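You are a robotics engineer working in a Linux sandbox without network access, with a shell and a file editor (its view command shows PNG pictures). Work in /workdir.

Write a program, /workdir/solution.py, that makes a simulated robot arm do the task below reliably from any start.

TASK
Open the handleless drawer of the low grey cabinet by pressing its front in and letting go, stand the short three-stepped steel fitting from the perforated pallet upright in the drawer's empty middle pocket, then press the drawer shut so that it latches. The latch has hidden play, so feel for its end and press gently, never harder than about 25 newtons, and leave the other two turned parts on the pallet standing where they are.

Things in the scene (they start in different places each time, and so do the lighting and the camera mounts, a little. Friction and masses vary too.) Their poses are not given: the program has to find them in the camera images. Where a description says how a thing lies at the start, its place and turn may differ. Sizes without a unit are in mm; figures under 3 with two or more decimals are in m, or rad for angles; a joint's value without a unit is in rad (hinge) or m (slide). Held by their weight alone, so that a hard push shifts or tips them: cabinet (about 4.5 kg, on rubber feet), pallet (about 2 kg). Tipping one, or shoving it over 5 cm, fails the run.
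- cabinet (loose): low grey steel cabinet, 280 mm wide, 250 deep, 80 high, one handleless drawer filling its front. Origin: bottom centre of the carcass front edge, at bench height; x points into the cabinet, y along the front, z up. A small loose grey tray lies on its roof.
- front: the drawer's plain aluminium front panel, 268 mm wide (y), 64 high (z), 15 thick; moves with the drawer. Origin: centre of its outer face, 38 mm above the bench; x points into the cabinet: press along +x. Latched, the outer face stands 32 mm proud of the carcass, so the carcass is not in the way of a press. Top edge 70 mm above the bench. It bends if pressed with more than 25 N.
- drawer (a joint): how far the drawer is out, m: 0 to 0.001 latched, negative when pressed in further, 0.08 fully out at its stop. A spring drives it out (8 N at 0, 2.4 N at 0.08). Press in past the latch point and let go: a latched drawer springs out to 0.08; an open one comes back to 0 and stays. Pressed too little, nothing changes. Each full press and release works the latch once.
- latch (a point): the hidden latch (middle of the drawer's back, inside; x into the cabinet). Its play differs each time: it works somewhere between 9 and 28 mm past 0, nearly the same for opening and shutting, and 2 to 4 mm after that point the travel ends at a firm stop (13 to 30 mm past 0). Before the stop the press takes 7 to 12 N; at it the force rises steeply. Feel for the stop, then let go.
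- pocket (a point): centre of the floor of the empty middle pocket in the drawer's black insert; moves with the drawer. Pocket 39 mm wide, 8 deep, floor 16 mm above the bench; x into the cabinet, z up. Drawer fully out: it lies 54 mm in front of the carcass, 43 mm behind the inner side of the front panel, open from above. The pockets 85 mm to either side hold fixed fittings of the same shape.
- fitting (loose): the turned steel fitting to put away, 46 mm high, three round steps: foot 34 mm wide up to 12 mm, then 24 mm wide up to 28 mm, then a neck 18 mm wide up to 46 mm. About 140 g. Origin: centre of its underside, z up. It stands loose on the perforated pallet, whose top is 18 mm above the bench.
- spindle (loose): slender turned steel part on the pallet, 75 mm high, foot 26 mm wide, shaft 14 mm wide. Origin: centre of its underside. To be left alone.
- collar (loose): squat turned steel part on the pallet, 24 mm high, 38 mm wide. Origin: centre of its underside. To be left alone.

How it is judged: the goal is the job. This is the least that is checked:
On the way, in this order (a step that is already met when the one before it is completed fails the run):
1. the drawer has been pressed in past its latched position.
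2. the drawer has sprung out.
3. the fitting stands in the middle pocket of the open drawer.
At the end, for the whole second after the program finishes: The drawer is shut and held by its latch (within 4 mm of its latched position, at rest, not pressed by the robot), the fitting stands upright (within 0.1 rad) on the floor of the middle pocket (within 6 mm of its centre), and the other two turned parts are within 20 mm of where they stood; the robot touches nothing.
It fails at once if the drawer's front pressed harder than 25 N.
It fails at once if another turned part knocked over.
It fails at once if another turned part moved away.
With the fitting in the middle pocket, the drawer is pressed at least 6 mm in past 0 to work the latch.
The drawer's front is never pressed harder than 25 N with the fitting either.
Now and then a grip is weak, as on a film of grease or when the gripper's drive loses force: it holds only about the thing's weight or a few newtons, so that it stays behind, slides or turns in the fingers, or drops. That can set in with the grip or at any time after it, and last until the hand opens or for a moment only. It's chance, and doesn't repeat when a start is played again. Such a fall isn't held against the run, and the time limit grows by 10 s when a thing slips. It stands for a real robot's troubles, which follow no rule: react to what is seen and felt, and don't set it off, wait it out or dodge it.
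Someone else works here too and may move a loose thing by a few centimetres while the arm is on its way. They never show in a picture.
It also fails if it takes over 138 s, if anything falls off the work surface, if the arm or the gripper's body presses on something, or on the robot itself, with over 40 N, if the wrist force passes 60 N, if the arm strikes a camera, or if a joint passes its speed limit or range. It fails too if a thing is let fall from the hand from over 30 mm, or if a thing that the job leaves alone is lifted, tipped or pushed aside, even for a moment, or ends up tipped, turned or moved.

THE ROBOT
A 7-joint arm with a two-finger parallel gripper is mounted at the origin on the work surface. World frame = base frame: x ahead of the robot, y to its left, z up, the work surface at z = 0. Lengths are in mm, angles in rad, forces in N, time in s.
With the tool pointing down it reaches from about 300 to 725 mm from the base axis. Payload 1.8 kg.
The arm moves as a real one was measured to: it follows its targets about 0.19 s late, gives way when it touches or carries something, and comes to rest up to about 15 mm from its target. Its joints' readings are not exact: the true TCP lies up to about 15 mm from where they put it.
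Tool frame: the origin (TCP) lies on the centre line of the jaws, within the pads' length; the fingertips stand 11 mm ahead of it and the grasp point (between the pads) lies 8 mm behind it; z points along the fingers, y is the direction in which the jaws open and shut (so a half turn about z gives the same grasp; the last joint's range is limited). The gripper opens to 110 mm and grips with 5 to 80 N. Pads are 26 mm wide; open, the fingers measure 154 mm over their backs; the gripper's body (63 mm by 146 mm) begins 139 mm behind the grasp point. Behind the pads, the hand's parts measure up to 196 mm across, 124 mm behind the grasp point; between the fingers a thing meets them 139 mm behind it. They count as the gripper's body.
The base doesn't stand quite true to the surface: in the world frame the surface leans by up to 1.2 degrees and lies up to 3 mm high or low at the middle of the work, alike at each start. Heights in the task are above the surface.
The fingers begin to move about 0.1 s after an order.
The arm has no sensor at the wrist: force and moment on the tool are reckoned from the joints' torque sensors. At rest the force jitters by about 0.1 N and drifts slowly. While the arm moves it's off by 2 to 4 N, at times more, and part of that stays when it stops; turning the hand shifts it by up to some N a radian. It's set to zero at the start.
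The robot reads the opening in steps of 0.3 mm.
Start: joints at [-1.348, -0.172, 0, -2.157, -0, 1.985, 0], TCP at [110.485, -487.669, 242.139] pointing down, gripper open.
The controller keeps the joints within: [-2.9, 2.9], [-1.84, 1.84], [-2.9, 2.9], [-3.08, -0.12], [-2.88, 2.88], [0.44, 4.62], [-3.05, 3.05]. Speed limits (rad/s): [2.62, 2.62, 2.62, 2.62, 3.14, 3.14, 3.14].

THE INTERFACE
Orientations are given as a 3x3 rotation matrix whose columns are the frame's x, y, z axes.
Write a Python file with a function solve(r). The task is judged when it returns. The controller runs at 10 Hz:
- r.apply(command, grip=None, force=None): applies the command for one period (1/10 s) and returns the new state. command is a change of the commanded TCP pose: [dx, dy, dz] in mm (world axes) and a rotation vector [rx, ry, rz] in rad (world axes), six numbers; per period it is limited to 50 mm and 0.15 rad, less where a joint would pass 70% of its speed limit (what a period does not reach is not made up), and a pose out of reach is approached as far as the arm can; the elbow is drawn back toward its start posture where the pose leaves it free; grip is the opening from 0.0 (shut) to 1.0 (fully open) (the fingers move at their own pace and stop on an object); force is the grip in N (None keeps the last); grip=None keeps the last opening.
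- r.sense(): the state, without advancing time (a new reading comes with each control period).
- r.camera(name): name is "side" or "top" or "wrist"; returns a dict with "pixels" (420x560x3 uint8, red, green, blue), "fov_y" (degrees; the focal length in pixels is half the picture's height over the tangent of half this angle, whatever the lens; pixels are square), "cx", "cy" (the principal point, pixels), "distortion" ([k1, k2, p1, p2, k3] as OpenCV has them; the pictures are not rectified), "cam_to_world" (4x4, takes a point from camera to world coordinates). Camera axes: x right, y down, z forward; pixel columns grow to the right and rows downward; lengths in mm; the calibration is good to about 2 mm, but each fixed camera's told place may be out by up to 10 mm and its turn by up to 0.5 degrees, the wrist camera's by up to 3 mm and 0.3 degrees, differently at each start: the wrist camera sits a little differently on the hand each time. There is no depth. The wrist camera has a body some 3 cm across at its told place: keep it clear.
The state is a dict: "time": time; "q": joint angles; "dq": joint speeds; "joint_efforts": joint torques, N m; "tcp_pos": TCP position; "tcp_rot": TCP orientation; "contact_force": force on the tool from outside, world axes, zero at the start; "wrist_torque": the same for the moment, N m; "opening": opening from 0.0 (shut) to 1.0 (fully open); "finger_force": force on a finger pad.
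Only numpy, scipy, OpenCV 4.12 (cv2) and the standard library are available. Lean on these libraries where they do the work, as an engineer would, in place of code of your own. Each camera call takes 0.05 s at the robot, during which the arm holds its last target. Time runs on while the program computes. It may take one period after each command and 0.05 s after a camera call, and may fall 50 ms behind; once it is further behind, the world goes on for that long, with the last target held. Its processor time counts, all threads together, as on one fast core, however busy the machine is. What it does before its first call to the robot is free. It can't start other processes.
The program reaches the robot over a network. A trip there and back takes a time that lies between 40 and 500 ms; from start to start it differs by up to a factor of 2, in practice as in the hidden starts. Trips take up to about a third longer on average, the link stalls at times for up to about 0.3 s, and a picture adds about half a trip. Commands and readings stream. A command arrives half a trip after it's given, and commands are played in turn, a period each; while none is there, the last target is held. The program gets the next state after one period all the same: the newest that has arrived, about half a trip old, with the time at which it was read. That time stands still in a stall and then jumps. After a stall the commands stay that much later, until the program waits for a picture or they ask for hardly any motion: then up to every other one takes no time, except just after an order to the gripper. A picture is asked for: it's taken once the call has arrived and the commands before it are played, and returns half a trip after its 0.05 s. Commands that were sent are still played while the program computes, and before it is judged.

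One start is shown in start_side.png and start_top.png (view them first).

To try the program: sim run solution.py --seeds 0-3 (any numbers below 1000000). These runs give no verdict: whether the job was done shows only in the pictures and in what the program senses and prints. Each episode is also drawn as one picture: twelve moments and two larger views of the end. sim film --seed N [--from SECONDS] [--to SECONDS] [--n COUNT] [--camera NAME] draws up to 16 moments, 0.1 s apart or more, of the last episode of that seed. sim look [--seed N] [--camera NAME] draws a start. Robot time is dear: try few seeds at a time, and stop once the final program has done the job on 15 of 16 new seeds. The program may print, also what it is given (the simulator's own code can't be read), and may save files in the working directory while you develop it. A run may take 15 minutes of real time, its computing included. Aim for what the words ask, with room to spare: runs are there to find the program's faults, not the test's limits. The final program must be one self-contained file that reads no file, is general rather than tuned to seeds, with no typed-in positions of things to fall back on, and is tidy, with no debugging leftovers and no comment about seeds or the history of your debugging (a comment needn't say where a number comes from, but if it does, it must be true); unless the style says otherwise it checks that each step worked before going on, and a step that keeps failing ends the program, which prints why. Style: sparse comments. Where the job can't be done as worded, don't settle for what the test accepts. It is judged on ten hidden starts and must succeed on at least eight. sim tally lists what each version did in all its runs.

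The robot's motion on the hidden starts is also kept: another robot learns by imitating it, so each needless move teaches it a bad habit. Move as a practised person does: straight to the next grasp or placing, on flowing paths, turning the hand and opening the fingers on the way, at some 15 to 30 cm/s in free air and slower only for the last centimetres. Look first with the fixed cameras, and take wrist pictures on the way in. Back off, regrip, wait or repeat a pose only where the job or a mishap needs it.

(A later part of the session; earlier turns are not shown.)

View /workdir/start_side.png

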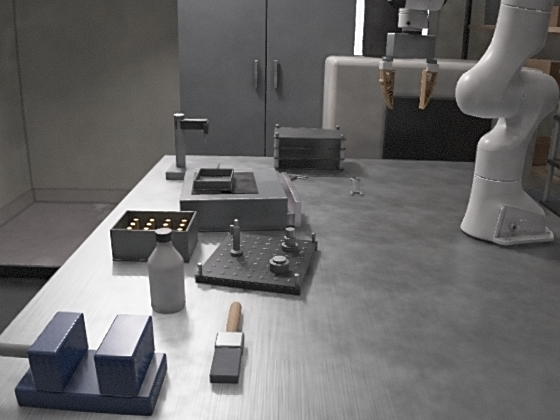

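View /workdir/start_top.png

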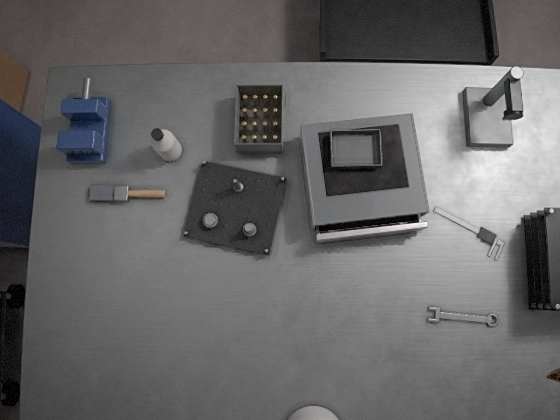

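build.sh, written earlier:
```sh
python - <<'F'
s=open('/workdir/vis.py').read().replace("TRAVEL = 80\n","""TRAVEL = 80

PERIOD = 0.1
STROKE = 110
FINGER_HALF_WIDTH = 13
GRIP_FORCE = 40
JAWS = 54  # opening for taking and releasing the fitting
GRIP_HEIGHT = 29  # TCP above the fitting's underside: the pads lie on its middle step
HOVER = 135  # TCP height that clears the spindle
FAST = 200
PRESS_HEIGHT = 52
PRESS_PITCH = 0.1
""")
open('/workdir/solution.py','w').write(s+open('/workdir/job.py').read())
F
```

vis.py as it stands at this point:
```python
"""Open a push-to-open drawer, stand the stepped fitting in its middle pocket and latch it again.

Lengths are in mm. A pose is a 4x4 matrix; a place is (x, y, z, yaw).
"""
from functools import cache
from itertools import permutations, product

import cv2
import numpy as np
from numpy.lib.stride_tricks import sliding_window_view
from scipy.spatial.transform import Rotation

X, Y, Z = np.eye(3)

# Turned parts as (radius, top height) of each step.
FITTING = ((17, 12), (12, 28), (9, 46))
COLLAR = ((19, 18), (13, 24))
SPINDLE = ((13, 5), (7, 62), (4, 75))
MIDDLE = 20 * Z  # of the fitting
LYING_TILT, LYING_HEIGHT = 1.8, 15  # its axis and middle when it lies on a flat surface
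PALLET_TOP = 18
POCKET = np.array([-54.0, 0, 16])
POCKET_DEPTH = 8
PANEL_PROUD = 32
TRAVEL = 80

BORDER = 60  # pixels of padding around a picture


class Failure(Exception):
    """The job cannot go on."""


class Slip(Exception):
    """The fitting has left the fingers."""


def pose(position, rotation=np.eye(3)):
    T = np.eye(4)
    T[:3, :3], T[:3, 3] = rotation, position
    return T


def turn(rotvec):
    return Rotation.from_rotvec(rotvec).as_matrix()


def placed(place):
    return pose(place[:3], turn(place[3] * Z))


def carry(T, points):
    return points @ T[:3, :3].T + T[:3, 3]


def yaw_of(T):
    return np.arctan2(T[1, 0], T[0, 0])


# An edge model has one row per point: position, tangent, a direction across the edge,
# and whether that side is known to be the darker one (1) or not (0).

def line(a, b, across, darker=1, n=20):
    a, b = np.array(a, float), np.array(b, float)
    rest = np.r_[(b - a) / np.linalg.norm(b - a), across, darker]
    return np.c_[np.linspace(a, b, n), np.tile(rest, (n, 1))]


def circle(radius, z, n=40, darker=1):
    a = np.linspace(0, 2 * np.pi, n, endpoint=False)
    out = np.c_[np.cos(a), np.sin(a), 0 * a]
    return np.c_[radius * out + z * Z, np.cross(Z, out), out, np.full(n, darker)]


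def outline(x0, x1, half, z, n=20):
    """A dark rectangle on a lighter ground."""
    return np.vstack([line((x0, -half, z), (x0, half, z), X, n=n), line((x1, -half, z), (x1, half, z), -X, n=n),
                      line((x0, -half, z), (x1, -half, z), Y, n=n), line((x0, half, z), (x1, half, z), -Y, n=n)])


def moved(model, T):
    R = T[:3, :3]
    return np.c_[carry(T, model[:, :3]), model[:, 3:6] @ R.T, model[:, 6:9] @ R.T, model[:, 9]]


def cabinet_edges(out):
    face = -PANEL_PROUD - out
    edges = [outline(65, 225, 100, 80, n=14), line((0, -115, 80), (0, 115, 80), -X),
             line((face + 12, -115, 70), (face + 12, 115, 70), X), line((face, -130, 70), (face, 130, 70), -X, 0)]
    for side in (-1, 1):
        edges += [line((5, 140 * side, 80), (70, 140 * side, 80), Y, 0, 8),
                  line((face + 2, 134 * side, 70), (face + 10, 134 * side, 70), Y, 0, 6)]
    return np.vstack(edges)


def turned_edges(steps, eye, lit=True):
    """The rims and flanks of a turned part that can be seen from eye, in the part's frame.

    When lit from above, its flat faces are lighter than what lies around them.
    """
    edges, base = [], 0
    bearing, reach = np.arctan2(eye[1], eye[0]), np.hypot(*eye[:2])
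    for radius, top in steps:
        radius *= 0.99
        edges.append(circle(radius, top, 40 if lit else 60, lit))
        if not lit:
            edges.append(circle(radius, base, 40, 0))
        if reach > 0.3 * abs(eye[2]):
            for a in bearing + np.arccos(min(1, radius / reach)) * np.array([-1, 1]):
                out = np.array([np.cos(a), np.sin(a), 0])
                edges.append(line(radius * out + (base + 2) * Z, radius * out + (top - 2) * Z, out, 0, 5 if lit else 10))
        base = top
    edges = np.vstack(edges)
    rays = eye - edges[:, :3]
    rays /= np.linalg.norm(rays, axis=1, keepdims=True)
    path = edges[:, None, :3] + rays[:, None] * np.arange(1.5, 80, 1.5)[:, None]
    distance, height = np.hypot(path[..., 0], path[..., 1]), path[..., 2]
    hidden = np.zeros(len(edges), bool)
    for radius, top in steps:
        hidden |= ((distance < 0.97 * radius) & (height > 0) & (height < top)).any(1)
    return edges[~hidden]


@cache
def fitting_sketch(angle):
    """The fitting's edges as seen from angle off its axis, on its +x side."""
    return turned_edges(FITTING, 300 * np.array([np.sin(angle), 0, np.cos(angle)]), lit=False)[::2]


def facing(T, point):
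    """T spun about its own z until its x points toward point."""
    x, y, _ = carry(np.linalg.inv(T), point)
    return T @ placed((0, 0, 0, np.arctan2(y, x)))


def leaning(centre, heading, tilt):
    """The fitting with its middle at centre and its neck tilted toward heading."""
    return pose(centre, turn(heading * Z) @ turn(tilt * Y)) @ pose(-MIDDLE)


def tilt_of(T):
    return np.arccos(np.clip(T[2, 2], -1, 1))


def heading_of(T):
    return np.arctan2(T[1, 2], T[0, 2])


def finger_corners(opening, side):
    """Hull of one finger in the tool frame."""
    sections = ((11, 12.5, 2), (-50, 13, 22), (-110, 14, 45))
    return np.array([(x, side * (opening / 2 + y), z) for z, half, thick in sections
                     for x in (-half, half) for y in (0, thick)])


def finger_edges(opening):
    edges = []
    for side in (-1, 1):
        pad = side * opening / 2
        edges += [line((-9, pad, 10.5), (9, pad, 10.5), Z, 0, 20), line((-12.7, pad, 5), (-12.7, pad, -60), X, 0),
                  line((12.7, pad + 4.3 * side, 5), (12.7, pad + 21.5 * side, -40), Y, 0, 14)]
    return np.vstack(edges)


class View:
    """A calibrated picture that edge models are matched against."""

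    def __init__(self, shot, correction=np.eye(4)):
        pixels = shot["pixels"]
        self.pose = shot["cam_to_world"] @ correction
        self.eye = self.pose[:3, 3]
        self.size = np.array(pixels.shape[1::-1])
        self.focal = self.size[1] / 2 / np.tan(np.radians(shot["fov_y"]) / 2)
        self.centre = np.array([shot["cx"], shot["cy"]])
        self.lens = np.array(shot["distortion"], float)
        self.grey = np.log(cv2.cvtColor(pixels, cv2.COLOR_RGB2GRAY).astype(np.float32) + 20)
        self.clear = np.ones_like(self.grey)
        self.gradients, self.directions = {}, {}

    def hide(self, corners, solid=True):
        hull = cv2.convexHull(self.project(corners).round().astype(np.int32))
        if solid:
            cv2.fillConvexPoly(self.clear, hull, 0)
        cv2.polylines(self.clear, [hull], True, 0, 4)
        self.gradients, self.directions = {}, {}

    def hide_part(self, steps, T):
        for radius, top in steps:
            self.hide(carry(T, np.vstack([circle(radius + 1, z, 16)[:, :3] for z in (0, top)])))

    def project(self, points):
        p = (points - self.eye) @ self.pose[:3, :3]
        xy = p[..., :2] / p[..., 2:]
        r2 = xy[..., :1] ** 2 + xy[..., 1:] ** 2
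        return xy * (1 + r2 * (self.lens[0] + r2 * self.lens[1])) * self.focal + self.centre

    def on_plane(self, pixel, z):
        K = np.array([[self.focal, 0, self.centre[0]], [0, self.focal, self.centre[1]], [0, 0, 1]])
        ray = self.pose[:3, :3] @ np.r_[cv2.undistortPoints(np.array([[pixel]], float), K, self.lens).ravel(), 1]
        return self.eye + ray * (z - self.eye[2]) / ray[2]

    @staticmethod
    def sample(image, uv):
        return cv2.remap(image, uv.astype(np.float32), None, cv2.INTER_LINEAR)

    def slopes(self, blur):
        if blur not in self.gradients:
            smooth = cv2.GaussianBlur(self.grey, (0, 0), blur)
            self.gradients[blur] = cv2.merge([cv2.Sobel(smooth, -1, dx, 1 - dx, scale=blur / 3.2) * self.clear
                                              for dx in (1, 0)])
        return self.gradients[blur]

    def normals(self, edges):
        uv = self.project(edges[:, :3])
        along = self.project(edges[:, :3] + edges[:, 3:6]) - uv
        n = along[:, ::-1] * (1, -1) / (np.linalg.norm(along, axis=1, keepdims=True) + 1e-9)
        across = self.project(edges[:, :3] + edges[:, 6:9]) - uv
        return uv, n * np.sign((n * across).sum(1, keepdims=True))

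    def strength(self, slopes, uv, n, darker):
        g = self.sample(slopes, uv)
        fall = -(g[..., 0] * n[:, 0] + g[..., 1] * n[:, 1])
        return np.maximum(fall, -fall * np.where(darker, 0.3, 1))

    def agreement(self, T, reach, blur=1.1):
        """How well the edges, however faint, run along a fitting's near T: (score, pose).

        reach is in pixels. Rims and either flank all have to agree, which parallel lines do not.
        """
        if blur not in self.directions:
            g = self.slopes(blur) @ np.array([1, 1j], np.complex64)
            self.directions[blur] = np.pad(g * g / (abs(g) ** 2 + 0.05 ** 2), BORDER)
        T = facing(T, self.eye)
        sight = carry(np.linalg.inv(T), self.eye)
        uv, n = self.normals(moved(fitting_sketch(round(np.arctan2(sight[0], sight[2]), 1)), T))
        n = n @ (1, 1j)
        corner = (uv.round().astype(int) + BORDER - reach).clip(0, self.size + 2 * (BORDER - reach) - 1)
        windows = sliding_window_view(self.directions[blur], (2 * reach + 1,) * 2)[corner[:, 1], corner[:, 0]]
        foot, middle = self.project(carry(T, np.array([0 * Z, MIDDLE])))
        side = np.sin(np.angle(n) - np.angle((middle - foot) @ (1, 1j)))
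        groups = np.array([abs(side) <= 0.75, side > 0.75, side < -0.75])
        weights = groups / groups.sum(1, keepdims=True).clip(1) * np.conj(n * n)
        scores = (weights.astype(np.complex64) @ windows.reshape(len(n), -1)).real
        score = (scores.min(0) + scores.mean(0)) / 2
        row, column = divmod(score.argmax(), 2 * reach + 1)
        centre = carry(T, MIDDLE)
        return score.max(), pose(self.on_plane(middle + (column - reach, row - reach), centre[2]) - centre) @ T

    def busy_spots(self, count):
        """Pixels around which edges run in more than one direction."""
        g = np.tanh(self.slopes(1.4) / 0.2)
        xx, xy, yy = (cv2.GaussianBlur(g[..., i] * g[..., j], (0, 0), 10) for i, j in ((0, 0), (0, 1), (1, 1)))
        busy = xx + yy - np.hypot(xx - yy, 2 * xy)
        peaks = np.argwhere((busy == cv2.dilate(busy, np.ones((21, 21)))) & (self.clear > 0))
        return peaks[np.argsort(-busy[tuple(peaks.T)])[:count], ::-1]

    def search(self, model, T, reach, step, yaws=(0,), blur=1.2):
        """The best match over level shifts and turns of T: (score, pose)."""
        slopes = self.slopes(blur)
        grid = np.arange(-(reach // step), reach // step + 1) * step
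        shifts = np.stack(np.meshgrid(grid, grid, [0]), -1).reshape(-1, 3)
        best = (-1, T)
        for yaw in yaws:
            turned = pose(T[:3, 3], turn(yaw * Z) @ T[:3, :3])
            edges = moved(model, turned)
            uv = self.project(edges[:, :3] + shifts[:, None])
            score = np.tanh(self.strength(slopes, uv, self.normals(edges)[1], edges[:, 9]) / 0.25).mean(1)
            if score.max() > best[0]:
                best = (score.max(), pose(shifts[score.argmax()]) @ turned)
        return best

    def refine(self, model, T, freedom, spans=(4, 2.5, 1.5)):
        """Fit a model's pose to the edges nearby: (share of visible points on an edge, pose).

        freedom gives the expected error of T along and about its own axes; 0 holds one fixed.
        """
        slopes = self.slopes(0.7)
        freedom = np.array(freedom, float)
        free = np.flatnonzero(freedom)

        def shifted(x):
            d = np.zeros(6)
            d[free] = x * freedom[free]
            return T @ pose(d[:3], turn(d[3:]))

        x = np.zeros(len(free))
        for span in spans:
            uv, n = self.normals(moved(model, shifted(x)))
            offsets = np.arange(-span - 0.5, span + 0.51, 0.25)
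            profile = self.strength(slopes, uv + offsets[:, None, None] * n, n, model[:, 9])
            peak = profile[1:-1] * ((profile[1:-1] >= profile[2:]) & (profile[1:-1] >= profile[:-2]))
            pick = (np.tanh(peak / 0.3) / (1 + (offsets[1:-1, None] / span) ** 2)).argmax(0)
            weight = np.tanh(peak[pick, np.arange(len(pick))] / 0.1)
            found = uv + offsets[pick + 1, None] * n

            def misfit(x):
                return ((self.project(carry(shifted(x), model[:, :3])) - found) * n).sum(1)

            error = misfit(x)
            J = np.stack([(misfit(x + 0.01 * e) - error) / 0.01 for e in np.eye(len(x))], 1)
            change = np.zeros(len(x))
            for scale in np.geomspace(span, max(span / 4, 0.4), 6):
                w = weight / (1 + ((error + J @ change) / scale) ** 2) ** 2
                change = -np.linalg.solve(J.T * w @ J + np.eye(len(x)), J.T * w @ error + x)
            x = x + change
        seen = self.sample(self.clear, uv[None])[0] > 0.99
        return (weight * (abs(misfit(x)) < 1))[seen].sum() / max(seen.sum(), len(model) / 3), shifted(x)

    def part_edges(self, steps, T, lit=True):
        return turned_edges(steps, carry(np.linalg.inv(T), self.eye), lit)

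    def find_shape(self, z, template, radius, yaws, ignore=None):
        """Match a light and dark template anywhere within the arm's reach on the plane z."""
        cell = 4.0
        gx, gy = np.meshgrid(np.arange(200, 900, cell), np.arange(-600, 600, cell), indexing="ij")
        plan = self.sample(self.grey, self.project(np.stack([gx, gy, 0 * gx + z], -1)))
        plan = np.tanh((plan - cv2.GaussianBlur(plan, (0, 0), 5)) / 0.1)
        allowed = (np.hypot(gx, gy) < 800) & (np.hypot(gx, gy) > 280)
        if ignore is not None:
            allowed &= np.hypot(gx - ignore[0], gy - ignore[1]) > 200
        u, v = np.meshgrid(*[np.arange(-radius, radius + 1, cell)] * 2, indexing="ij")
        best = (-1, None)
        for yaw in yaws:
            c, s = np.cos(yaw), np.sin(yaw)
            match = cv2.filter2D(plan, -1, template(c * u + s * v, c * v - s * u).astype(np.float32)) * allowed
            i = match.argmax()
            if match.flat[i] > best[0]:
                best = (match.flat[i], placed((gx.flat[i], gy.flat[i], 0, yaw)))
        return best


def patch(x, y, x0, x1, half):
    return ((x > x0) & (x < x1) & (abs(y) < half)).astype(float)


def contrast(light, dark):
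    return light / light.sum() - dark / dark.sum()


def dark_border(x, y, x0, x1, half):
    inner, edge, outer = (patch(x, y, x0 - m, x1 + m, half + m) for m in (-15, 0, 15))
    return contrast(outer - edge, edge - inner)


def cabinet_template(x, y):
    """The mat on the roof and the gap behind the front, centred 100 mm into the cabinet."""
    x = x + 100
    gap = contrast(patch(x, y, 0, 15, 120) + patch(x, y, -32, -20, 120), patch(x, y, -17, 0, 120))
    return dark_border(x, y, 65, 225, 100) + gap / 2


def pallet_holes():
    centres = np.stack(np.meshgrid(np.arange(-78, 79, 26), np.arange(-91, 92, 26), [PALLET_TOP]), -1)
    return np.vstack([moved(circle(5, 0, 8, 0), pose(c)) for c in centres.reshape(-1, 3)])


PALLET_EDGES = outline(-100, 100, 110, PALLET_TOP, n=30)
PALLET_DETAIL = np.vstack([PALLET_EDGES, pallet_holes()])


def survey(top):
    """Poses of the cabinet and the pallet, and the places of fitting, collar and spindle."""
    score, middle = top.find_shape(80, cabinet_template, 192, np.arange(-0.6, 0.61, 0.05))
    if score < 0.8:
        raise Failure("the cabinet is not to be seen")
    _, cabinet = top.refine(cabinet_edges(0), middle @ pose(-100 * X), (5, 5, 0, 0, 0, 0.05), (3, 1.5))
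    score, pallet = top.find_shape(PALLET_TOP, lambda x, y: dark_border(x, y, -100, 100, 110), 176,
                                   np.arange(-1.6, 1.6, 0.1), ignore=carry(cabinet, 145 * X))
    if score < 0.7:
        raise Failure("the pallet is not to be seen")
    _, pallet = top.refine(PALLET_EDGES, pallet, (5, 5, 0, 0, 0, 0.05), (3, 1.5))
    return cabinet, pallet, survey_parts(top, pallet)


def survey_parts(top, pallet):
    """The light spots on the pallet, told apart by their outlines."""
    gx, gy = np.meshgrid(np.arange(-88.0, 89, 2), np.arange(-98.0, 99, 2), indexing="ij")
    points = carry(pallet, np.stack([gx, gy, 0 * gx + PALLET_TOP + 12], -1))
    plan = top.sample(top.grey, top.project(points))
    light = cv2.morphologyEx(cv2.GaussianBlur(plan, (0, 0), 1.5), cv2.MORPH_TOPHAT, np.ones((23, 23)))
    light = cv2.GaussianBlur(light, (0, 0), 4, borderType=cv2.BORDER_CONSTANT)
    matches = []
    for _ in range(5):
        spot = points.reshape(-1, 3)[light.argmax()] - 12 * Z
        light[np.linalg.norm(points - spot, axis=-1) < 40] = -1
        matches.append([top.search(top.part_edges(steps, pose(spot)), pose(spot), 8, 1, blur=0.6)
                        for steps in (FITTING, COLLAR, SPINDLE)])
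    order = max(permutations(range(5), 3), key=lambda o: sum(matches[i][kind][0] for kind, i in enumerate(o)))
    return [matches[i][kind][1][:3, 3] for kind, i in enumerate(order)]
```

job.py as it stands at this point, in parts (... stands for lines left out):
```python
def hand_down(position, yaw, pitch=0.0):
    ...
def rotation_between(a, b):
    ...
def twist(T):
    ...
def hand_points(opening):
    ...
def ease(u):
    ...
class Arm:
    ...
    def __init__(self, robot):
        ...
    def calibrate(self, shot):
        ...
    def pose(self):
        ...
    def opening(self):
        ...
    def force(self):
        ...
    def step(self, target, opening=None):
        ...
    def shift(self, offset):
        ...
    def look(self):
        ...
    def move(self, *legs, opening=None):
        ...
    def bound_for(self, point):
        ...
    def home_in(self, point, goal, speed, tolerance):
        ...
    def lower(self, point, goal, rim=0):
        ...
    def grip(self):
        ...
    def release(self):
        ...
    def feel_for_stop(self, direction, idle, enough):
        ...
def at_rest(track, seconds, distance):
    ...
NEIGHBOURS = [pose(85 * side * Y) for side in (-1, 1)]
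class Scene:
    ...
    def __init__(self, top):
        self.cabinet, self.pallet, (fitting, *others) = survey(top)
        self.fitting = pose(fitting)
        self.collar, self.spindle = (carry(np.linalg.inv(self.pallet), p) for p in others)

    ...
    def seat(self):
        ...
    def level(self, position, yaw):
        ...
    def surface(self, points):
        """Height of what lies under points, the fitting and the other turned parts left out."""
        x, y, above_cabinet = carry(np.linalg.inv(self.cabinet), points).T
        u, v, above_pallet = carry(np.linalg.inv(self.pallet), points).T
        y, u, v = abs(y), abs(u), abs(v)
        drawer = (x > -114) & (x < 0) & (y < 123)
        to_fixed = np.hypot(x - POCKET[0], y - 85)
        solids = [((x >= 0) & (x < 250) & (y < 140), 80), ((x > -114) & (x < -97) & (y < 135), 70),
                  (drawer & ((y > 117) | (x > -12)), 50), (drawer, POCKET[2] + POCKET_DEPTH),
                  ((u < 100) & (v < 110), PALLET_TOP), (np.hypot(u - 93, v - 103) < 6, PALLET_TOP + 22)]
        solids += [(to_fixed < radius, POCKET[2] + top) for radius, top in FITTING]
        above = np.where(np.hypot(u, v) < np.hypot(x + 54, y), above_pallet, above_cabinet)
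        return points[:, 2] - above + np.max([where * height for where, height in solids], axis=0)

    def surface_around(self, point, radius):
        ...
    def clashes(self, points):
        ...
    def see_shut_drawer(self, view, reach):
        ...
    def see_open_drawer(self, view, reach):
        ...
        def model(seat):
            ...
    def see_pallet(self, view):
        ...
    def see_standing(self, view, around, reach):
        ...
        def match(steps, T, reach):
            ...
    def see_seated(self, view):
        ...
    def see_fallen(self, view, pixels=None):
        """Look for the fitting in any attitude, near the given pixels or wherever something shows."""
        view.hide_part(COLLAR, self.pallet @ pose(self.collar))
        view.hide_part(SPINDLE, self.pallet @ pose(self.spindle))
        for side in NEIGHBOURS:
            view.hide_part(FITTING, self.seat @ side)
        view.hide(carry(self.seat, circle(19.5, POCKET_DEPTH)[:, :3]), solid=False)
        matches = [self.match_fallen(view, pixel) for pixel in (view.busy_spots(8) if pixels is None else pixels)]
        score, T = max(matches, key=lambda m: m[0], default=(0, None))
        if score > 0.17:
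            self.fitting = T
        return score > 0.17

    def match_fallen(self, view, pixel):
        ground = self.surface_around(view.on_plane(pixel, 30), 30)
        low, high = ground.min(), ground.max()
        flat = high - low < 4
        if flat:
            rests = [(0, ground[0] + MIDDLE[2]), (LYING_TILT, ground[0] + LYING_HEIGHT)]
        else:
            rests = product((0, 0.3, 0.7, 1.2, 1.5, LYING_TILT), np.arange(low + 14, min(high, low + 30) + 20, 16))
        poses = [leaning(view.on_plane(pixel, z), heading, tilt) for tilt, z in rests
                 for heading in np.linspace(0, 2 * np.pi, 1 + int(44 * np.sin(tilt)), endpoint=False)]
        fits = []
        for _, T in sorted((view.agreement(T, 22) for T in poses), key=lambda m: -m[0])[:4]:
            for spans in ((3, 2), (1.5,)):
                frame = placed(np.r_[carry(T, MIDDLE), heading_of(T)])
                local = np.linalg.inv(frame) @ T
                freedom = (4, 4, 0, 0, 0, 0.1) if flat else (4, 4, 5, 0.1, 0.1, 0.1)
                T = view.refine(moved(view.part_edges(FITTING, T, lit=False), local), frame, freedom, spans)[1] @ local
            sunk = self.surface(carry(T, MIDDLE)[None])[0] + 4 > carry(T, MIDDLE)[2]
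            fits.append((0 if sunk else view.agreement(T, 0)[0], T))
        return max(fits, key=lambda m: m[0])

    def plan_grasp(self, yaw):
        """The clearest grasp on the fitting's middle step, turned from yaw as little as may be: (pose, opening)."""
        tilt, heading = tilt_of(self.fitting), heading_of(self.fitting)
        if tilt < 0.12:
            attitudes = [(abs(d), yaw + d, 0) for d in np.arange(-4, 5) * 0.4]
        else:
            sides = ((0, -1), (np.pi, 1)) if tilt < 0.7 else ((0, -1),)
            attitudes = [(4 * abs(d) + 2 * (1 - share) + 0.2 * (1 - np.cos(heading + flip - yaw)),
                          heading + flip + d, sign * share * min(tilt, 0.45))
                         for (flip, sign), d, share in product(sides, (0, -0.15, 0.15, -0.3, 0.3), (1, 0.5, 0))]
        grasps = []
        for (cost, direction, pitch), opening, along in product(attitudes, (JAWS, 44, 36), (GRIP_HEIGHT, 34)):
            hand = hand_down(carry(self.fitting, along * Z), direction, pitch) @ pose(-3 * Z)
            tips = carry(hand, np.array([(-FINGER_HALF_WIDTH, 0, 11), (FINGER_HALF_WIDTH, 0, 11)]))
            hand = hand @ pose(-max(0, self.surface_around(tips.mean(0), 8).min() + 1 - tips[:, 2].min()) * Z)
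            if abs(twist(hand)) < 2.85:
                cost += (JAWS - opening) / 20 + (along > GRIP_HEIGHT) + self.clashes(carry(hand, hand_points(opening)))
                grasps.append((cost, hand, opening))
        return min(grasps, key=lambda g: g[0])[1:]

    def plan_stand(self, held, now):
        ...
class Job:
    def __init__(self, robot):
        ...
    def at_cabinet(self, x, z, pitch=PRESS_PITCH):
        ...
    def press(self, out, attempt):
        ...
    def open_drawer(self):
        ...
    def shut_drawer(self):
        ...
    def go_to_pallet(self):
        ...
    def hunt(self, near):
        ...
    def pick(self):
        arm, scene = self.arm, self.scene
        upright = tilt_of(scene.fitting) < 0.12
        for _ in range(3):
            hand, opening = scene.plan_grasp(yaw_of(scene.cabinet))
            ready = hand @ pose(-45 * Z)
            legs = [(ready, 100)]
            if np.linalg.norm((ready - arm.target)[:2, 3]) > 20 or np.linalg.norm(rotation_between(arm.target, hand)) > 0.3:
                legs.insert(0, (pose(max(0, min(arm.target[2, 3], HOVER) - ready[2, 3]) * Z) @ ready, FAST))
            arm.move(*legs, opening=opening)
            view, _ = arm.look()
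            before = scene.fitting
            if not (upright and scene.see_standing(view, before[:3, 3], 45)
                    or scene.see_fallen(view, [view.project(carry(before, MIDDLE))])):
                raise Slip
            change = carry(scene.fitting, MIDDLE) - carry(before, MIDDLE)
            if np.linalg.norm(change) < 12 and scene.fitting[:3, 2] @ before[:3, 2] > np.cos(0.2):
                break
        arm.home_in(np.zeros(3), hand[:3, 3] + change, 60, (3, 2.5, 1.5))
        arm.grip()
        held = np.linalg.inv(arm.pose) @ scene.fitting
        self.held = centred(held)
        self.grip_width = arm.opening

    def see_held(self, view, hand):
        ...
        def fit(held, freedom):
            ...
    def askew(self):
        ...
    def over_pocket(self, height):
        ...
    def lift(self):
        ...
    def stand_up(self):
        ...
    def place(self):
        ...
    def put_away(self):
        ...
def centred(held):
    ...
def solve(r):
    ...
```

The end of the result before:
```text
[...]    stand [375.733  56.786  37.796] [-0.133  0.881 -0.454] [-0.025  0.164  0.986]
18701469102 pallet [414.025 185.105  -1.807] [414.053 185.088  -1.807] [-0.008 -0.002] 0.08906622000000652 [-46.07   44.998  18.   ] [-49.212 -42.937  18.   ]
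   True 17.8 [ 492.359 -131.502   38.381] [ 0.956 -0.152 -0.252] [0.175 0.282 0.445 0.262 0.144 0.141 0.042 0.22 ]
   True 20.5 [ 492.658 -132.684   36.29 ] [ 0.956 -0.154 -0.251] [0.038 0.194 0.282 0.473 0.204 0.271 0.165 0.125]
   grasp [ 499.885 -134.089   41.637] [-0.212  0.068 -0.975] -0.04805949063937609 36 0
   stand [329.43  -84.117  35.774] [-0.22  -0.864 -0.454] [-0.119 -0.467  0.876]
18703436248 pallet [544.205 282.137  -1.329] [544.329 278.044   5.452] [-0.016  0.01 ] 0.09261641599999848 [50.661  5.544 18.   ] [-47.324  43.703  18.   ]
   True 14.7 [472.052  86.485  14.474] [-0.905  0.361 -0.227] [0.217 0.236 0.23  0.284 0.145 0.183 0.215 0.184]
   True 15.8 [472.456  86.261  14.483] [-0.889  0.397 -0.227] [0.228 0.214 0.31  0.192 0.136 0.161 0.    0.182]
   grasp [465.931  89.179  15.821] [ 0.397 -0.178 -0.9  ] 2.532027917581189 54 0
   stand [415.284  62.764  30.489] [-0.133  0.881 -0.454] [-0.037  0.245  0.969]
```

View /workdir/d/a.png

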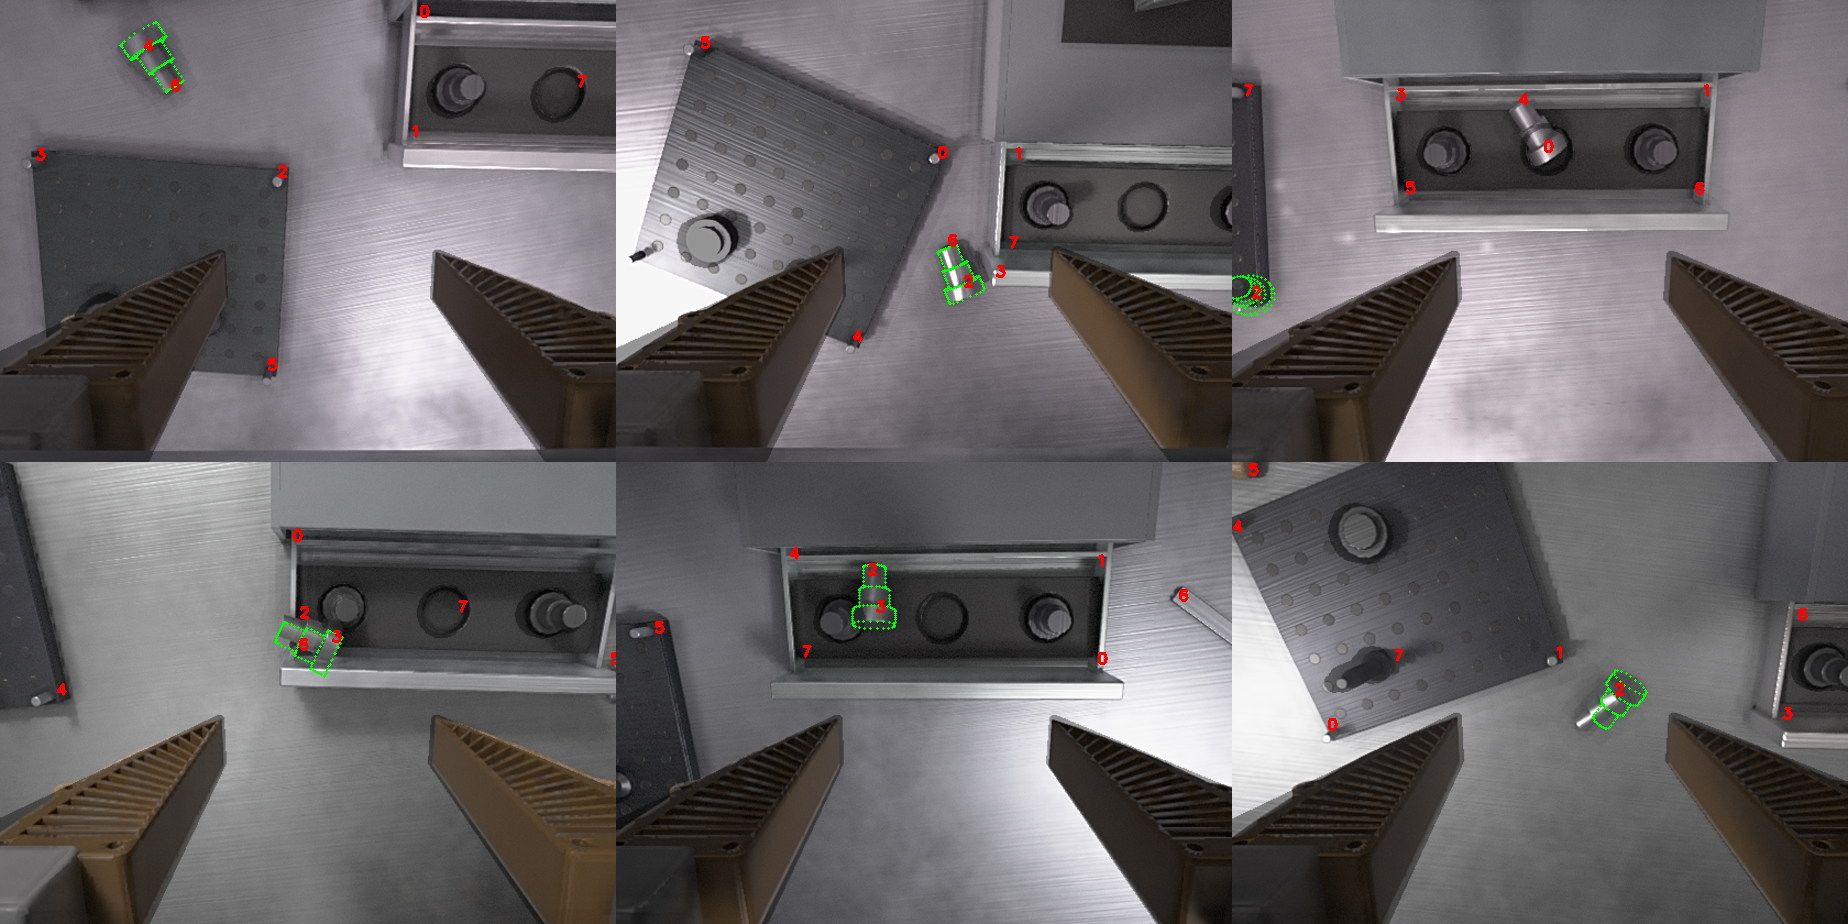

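```bash
cd /workdir; python - <<'E'
s=open('vis.py').read()
def rep(a,b,new):
    global s
    i=s.index(a);j=s.index(b,i);s=s[:i]+new+s[j:]
s=s.replace("def agreement(self, T, reach, blur=1.1):","def agreement(self, T, reach, stride=1):").replace('''        if blur not in self.directions:''','''        blur = 0.5 + 0.5 * stride
        if blur not in self.directions:''')
s=s.replace('''sliding_window_view(self.directions[blur], (2 * reach + 1,) * 2)[corner[:, 1], corner[:, 0]]''','''sliding_window_view(self.directions[blur], (2 * reach + 1,) * 2)
        windows = windows[corner[:, 1], corner[:, 0], ::stride, ::stride]''')
s=s.replace("        row, column = divmod(score.argmax(), 2 * reach + 1)\n","        row, column = stride * np.array(divmod(score.argmax(), windows.shape[2]))\n")
s=s.replace("scores = (weights.astype(np.complex64) @ windows.reshape(len(n), -1)).real","scores = np.array([(weights[k, group, None].astype(np.complex64) * windows[group].reshape(-1, windows[0].size)).real.sum(0)\n                           for k, group in enumerate(groups)])")
s=s.replace('''corners, solid=True):''','corners):').replace('''        if solid:
            cv2.fill''','''        cv2.fill''')
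open('vis.py','w').write(s)
s=open('job.py').read()
rep('        view.hide(carry(self.seat, circle','    def plan_grasp','''        matches = []
        for pixel in view.busy_spots(8) if pixels is None else pixels:
            score, T = self.match_fallen(view, pixel)
            if all(np.linalg.norm((carry(T, MIDDLE) - p)[:2]) > 15 for p in self.ruled_out):
                matches.append((score, T))
        score, T = max(matches, key=lambda m: m[0], default=(0, None))
        if score > 0.15:
            self.fitting = T
        return score > 0.15

    def match_fallen(self, view, pixel):
        point = view.on_plane(pixel, 25)
        ground = self.surface_around(point, 28)
        low, high = ground.min(), ground.max()
        flat = high - low < 4
        if flat:
            rests = [(0, ground[0] + MIDDLE[2]), (LYING_TILT, ground[0] + LYING_HEIGHT)]
        else:
            rests = product((0, 0.3, 1.15, 1.5, LYING_TILT), np.arange(low + 15, min(high, low + 25) + 16, 20))
        poses = [leaning(view.on_plane(pixel, z), heading, tilt) for tilt, z in rests
                 for heading in np.linspace(0, 2 * np.pi, 1 + int(36 * np.sin(tilt)), endpoint=False)]
        fits = []
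        for _, T in sorted((view.agreement(T, 20, 2) for T in poses), key=lambda m: -m[0])[:4]:
            _, T = view.agreement(T, 3)
            for spans in ((3, 2), (1.5,)):
                frame = placed(np.r_[carry(T, MIDDLE), heading_of(T)])
                local = np.linalg.inv(frame) @ T
                freedom = (4, 4, 0, 0, 0, 0.1) if flat else (4, 4, 5, 0.1, 0.1, 0.1)
                fit, frame = view.refine(moved(view.part_edges(FITTING, T, lit=False), local), frame, freedom, spans)
                T = frame @ local
            sunk = self.surface(frame[None, :3, 3])[0] + 4 > frame[2, 3]
            fits.append((0 if sunk else fit * view.agreement(T, 0)[0], T))
        score, T = max(fits, key=lambda m: m[0])
        was_bare = self.top.sample(self.top.grey, self.top.project(point + circle(14, 0)[None, :, :3])).std() < 0.05
        return score * (2 if flat and was_bare else 1), T

''')
s=s.replace('''        self.fitting = pose(fitting)
''','''        self.top, self.fitting, self.ruled_out = top, pose(fitting), []
''').replace('''MIDDLE))])):
                raise Slip''','''MIDDLE))])):
                scene.ruled_out = scene.ruled_out[-2:] + [carry(before, MIDDLE)]
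                raise Slip''')
s=s.replace("(GRIP_HEIGHT, 34)):","(0, 4)):").replace("carry(self.fitting, along * Z)","carry(self.fitting, (GRIP_HEIGHT + 4 * (tilt > 0.7) + along) * Z)").replace("(along > GRIP_HEIGHT)","along / 4").replace(".min() + 1 - tips",".min() + 2 - tips")
open('job.py','w').write(s)
E
sh build.sh; python t4.py
```

View /workdir/d/a.png

```text
18665841234 pallet [472.915 183.668  -3.416] [472.852 183.643  -3.531] [-0.011  0.014] 0.06741340100000004 [-45.574  46.195  18.   ] [-41.731 -42.963  18.   ]
   True 1.2 [648.909 134.999  14.222] [-0.92  -0.32  -0.227] [0.    0.    0.071 0.    0.    0.22  0.124 0.119]
   True 1.5 [649.158 134.61   14.192] [-0.923 -0.311 -0.227] [0.    0.051 0.073 0.    0.179 0.091 0.129 0.101]
   grasp [638.182 130.241  16.38 ] [ 0.353  0.254 -0.9  ] -2.717956167159236 54 0
   stand [415.284 -62.764  32.157] [-0.133 -0.881 -0.454] [-0.038 -0.254  0.966]
18665946037 pallet [519.059 129.957  -2.94 ] [521.302 128.958  -1.008] [-0.011  0.022] 0.08641161800000052 [-49.007  46.264  18.   ] [-50.511 -38.604  18.   ]
   True 1.5 [ 482.033 -181.622   38.808] [-0.735 -0.639 -0.227] [0.    0.067 0.194 0.    0.    0.311 0.283 0.148]
   True 1.5 [ 488.543 -187.07    38.803] [-0.122 -0.966 -0.227] [0.094 0.039 0.149 0.    0.286 0.085 0.    0.211]
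   grasp [ 487.036 -198.987   41.236] [ 0.055  0.432 -0.9  ] -1.3087031422784745 44 0
   stand [ 319.387 -116.585   33.849] [-0.306 -0.837 -0.454] [-0.085 -0.232  0.969]
18674098150 pallet [522.382 288.25    0.43 ] [522.335 288.232   0.34 ] [-0.017  0.006] 0.08526244299999952 [-43.217  43.178  18.   ] [-45.02  -45.802  18.   ]
   True 1.7 [529.07  -77.486  42.77 ] [ 0.837  0.497 -0.227] [0.152 0.093 0.073 0.032 0.067 0.034 0.054 0.033]
   False 1.6 [529.07  -77.486  42.77 ] [ 0.837  0.497 -0.227] [0.133 0.069 0.073 0.115 0.128 0.051 0.035 0.053]
   grasp [537.444 -72.514  43.498] [ 0.  0. -1.] 0.3698890356629638 36 1
   stand [379.525 -18.992  36.09 ] [ 0.045  0.89  -0.454] [0.033 0.651 0.758]
18669837600 pallet [492.109 284.88   -0.091] [492.175 284.724   0.034] [-0.016  0.001] 0.08571612400000106 [48.004  2.992 18.   ] [-39.989 -43.015  18.   ]
   False 1.5 [447.563 329.943  37.16 ] [-0.016  0.001  1.   ] [0.093 0.115 0.066 0.074 0.077 0.083 0.085 0.145]
   True 1.4 [419.738 -57.518  42.715] [0.465 0.883 0.067] [0.027 0.102 0.157 0.116 0.054 0.086 0.078 0.126]
   grasp [426.852 -44.002  46.347] [-0.203 -0.385 -0.9  ] 1.1889926958033392 36 3
   stand [375.733  56.786  36.169] [-0.13   0.86  -0.494] [-0. -0.  1.]
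18701469102 pallet [414.025 185.105  -1.807] [414.053 185.088  -1.807] [-0.008 -0.002] 0.060293269999998955 [-46.07   44.998  18.   ] [-49.212 -42.937  18.   ]
   True 1.1 [ 492.375 -131.473   38.487] [ 0.955 -0.155 -0.254] [0.039 0.126 0.374 0.045 0.077 0.016 0.022 0.045]
   True 1.3 [ 492.62  -132.714   36.559] [ 0.956 -0.155 -0.25 ] [0.048 0.06  0.089 0.407 0.067 0.083 0.06  0.064]
   grasp [ 504.113 -134.575   42.626] [-0.22   0.036 -0.975] 0.10028268903097715 44 3
   stand [329.43  -84.117  40.13 ] [ 0.22   0.864 -0.454] [0.118 0.463 0.878]
18703436248 pallet [544.205 282.137  -1.329] [544.329 278.044   5.452] [-0.016  0.01 ] 0.0706680569999989 [50.661  5.544 18.   ] [-47.324  43.703  18.   ]
   True 0.9 [472.538  86.31   14.464] [-0.909  0.349 -0.227] [0.    0.043 0.049 0.196 0.03  0.078 0.125 0.054]
   True 1.2 [472.474  86.254  14.476] [-0.89   0.396 -0.227] [0.047 0.044 0.244 0.017 0.038 0.054 0.073 0.072]
   grasp [461.673  91.059  16.517] [ 0.397 -0.177 -0.9  ] 2.528310442568376 54 0
   stand [415.284  62.764  35.177] [-0.133  0.881 -0.454] [-0.037  0.245  0.969]
```

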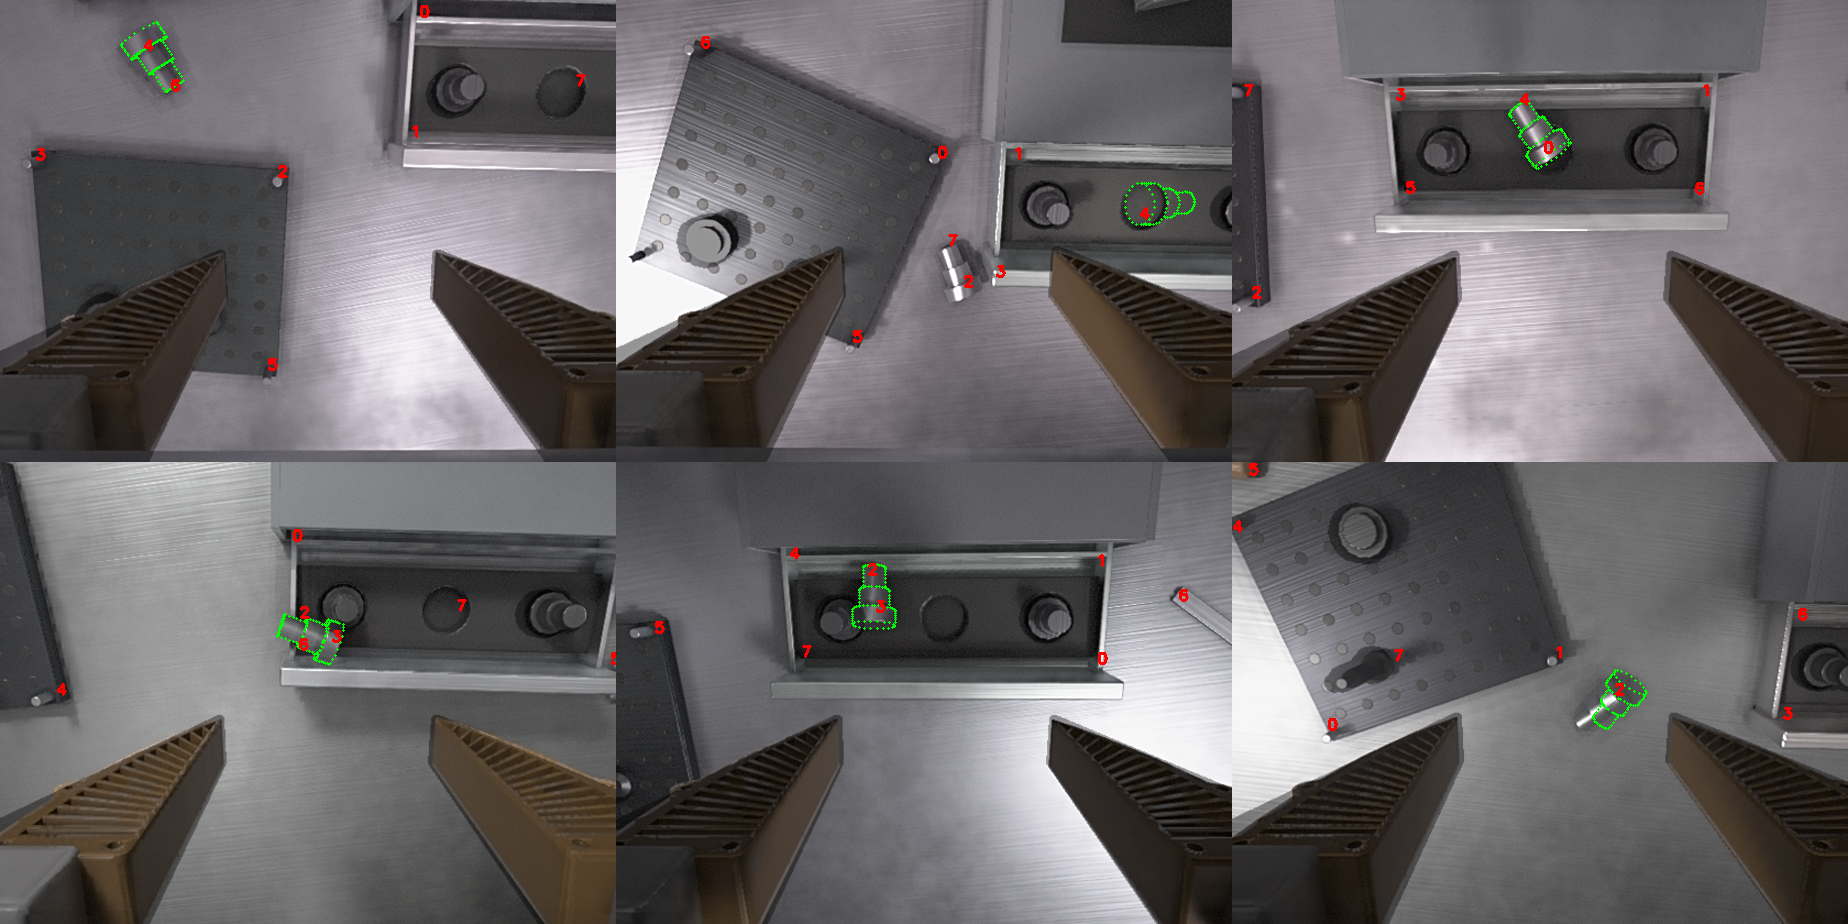

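```bash
cd /workdir; python - <<'E'
s=open('vis.py').read()
s=s.replace('''    def busy_spots''','''    def detail_within(self, points):
        """How much edge contrast the outline of points takes in."""
        hull = cv2.convexHull(self.project(points).round().astype(np.int32))
        inside = cv2.fillConvexPoly(np.zeros(self.grey.shape, np.uint8), hull, 1)
        return (self.slopes(1.0)[cv2.dilate(inside, np.ones((3, 3))) > 0] ** 2).sum()

    def busy_spots''')
open('vis.py','w').write(s)
s=open('job.py').read()
def rep(a,b,new):
    global s
    i=s.index(a);j=s.index(b,i);s=s[:i]+new+s[j:]
s=s.replace("(drawer, POCKET[2] + POCKET_DEPTH),\n","(drawer, POCKET[2]),\n                  (drawer & (np.hypot(x - POCKET[0], y) > 19.5), POCKET[2] + POCKET_DEPTH),\n")
rep('        if flat:\n            rests','        poses = [','''        rests = [(0, ground[0] + MIDDLE[2]), (LYING_TILT, np.median(ground) + LYING_HEIGHT)]
        if not flat:
            rests += product((0.3, 1.1, 1.35, 1.6, LYING_TILT), np.arange(low + 17, min(high, low + 25) + 18, 14))
''')
s=s.replace("key=lambda m: -m[0])[:4]:\n            _, T = view.agreement(T, 3)","key=lambda m: -m[0])[:10]:\n            _, T = view.agreement(T, 3)").replace("int(36 * np.sin","int(44 * np.sin")
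s=s.replace('''            fits.append((0 if sunk else fit * view.agreement(T, 0)[0], T))
        score, T = max(fits, key=lambda m: m[0])
''','''            detail = view.detail_within(carry(T, view.part_edges(FITTING, T, lit=False)[:, :3])) if flat else 1
            fits.append((0 if sunk else fit * view.agreement(T, 0)[0], detail, T))
        score, _, T = max(fits, key=lambda m: m[0] * m[1] ** 2)
''').replace("score > 0.15","score > 0.14")
open('job.py','w').write(s)
E
sh build.sh; python t4.py | grep -v -E "pallet|stand"
```

View /workdir/d/a.png

```text
   True 2.0 [648.771 135.145  14.222] [-0.925 -0.305 -0.227] [0.028 0.093 0.076 0.087 0.053 0.217 0.108 0.111]
   True 2.5 [644.14  135.484  14.016] [ 0.96  -0.164 -0.227] [0.049 0.058 0.048 0.053 0.172 0.091 0.173 0.152]
   grasp [655.969 133.466  16.425] [-0.429  0.073 -0.9  ] -0.36968286887467006 54 0
   True 2.3 [445.152 -22.085  14.597] [-0.965  0.133 -0.227] [0.085 0.065 0.168 0.114 0.089 0.178 0.263 0.171]
   True 2.8 [445.493 -21.604  14.564] [-0.971  0.069 -0.227] [0.08  0.052 0.155 0.16  0.165 0.089 0.129 0.237]
   grasp [433.913 -20.188  16.437] [ 0.405 -0.158 -0.9  ] 2.8171568097659065 54 0
   True 2.6 [524.051 -79.968  40.801] [0.731 0.361 0.579] [0.167 0.111 0.065 0.064 0.057 0.051 0.074 0.045]
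   True 2.9 [530.006 -77.375  35.958] [0.867 0.487 0.104] [0.29  0.078 0.049 0.078 0.115 0.081 0.072 0.054]
   grasp [538.675 -72.5    40.002] [ 0.  0. -1.] 0.3459965689455533 36 2
   True 2.4 [ 426.661 -164.089   44.509] [0.296 0.13  0.946] [0.096 0.101 0.097 0.092 0.091 0.079 0.083 0.182]
   True 3.8 [ 422.25  -165.316   35.39 ] [-0.115  0.233  0.966] [0.068 0.088 0.1   0.142 0.072 0.086 0.118 0.165]
   grasp [ 421.218 -163.22    44.081] [ 0.115 -0.233 -0.966] -0.7434879825154765 36 0
   True 3.3 [ 492.346 -131.575   38.615] [ 0.956 -0.15  -0.254] [0.037 0.138 0.38  0.105 0.077 0.052 0.059 0.045]
   True 2.2 [ 492.631 -132.717   36.605] [ 0.955 -0.155 -0.253] [0.038 0.06  0.207 0.405 0.066 0.089 0.043 0.064]
   grasp [ 504.112 -134.583   42.626] [-0.22   0.036 -0.975] 0.09971904745700533 44 3
   False 2.4 [518.306 223.792  36.822] [-0.016  0.01   1.   ] [0.03  0.056 0.068 0.128 0.049 0.075 0.133 0.053]
   True 3.3 [465.109  99.61   14.476] [-0.738  0.636 -0.227] [0.057 0.079 0.194 0.077 0.045 0.06  0.095 0.064]
   grasp [456.234 107.254  16.292] [ 0.33  -0.284 -0.9  ] 2.199698363802871 54 0
```

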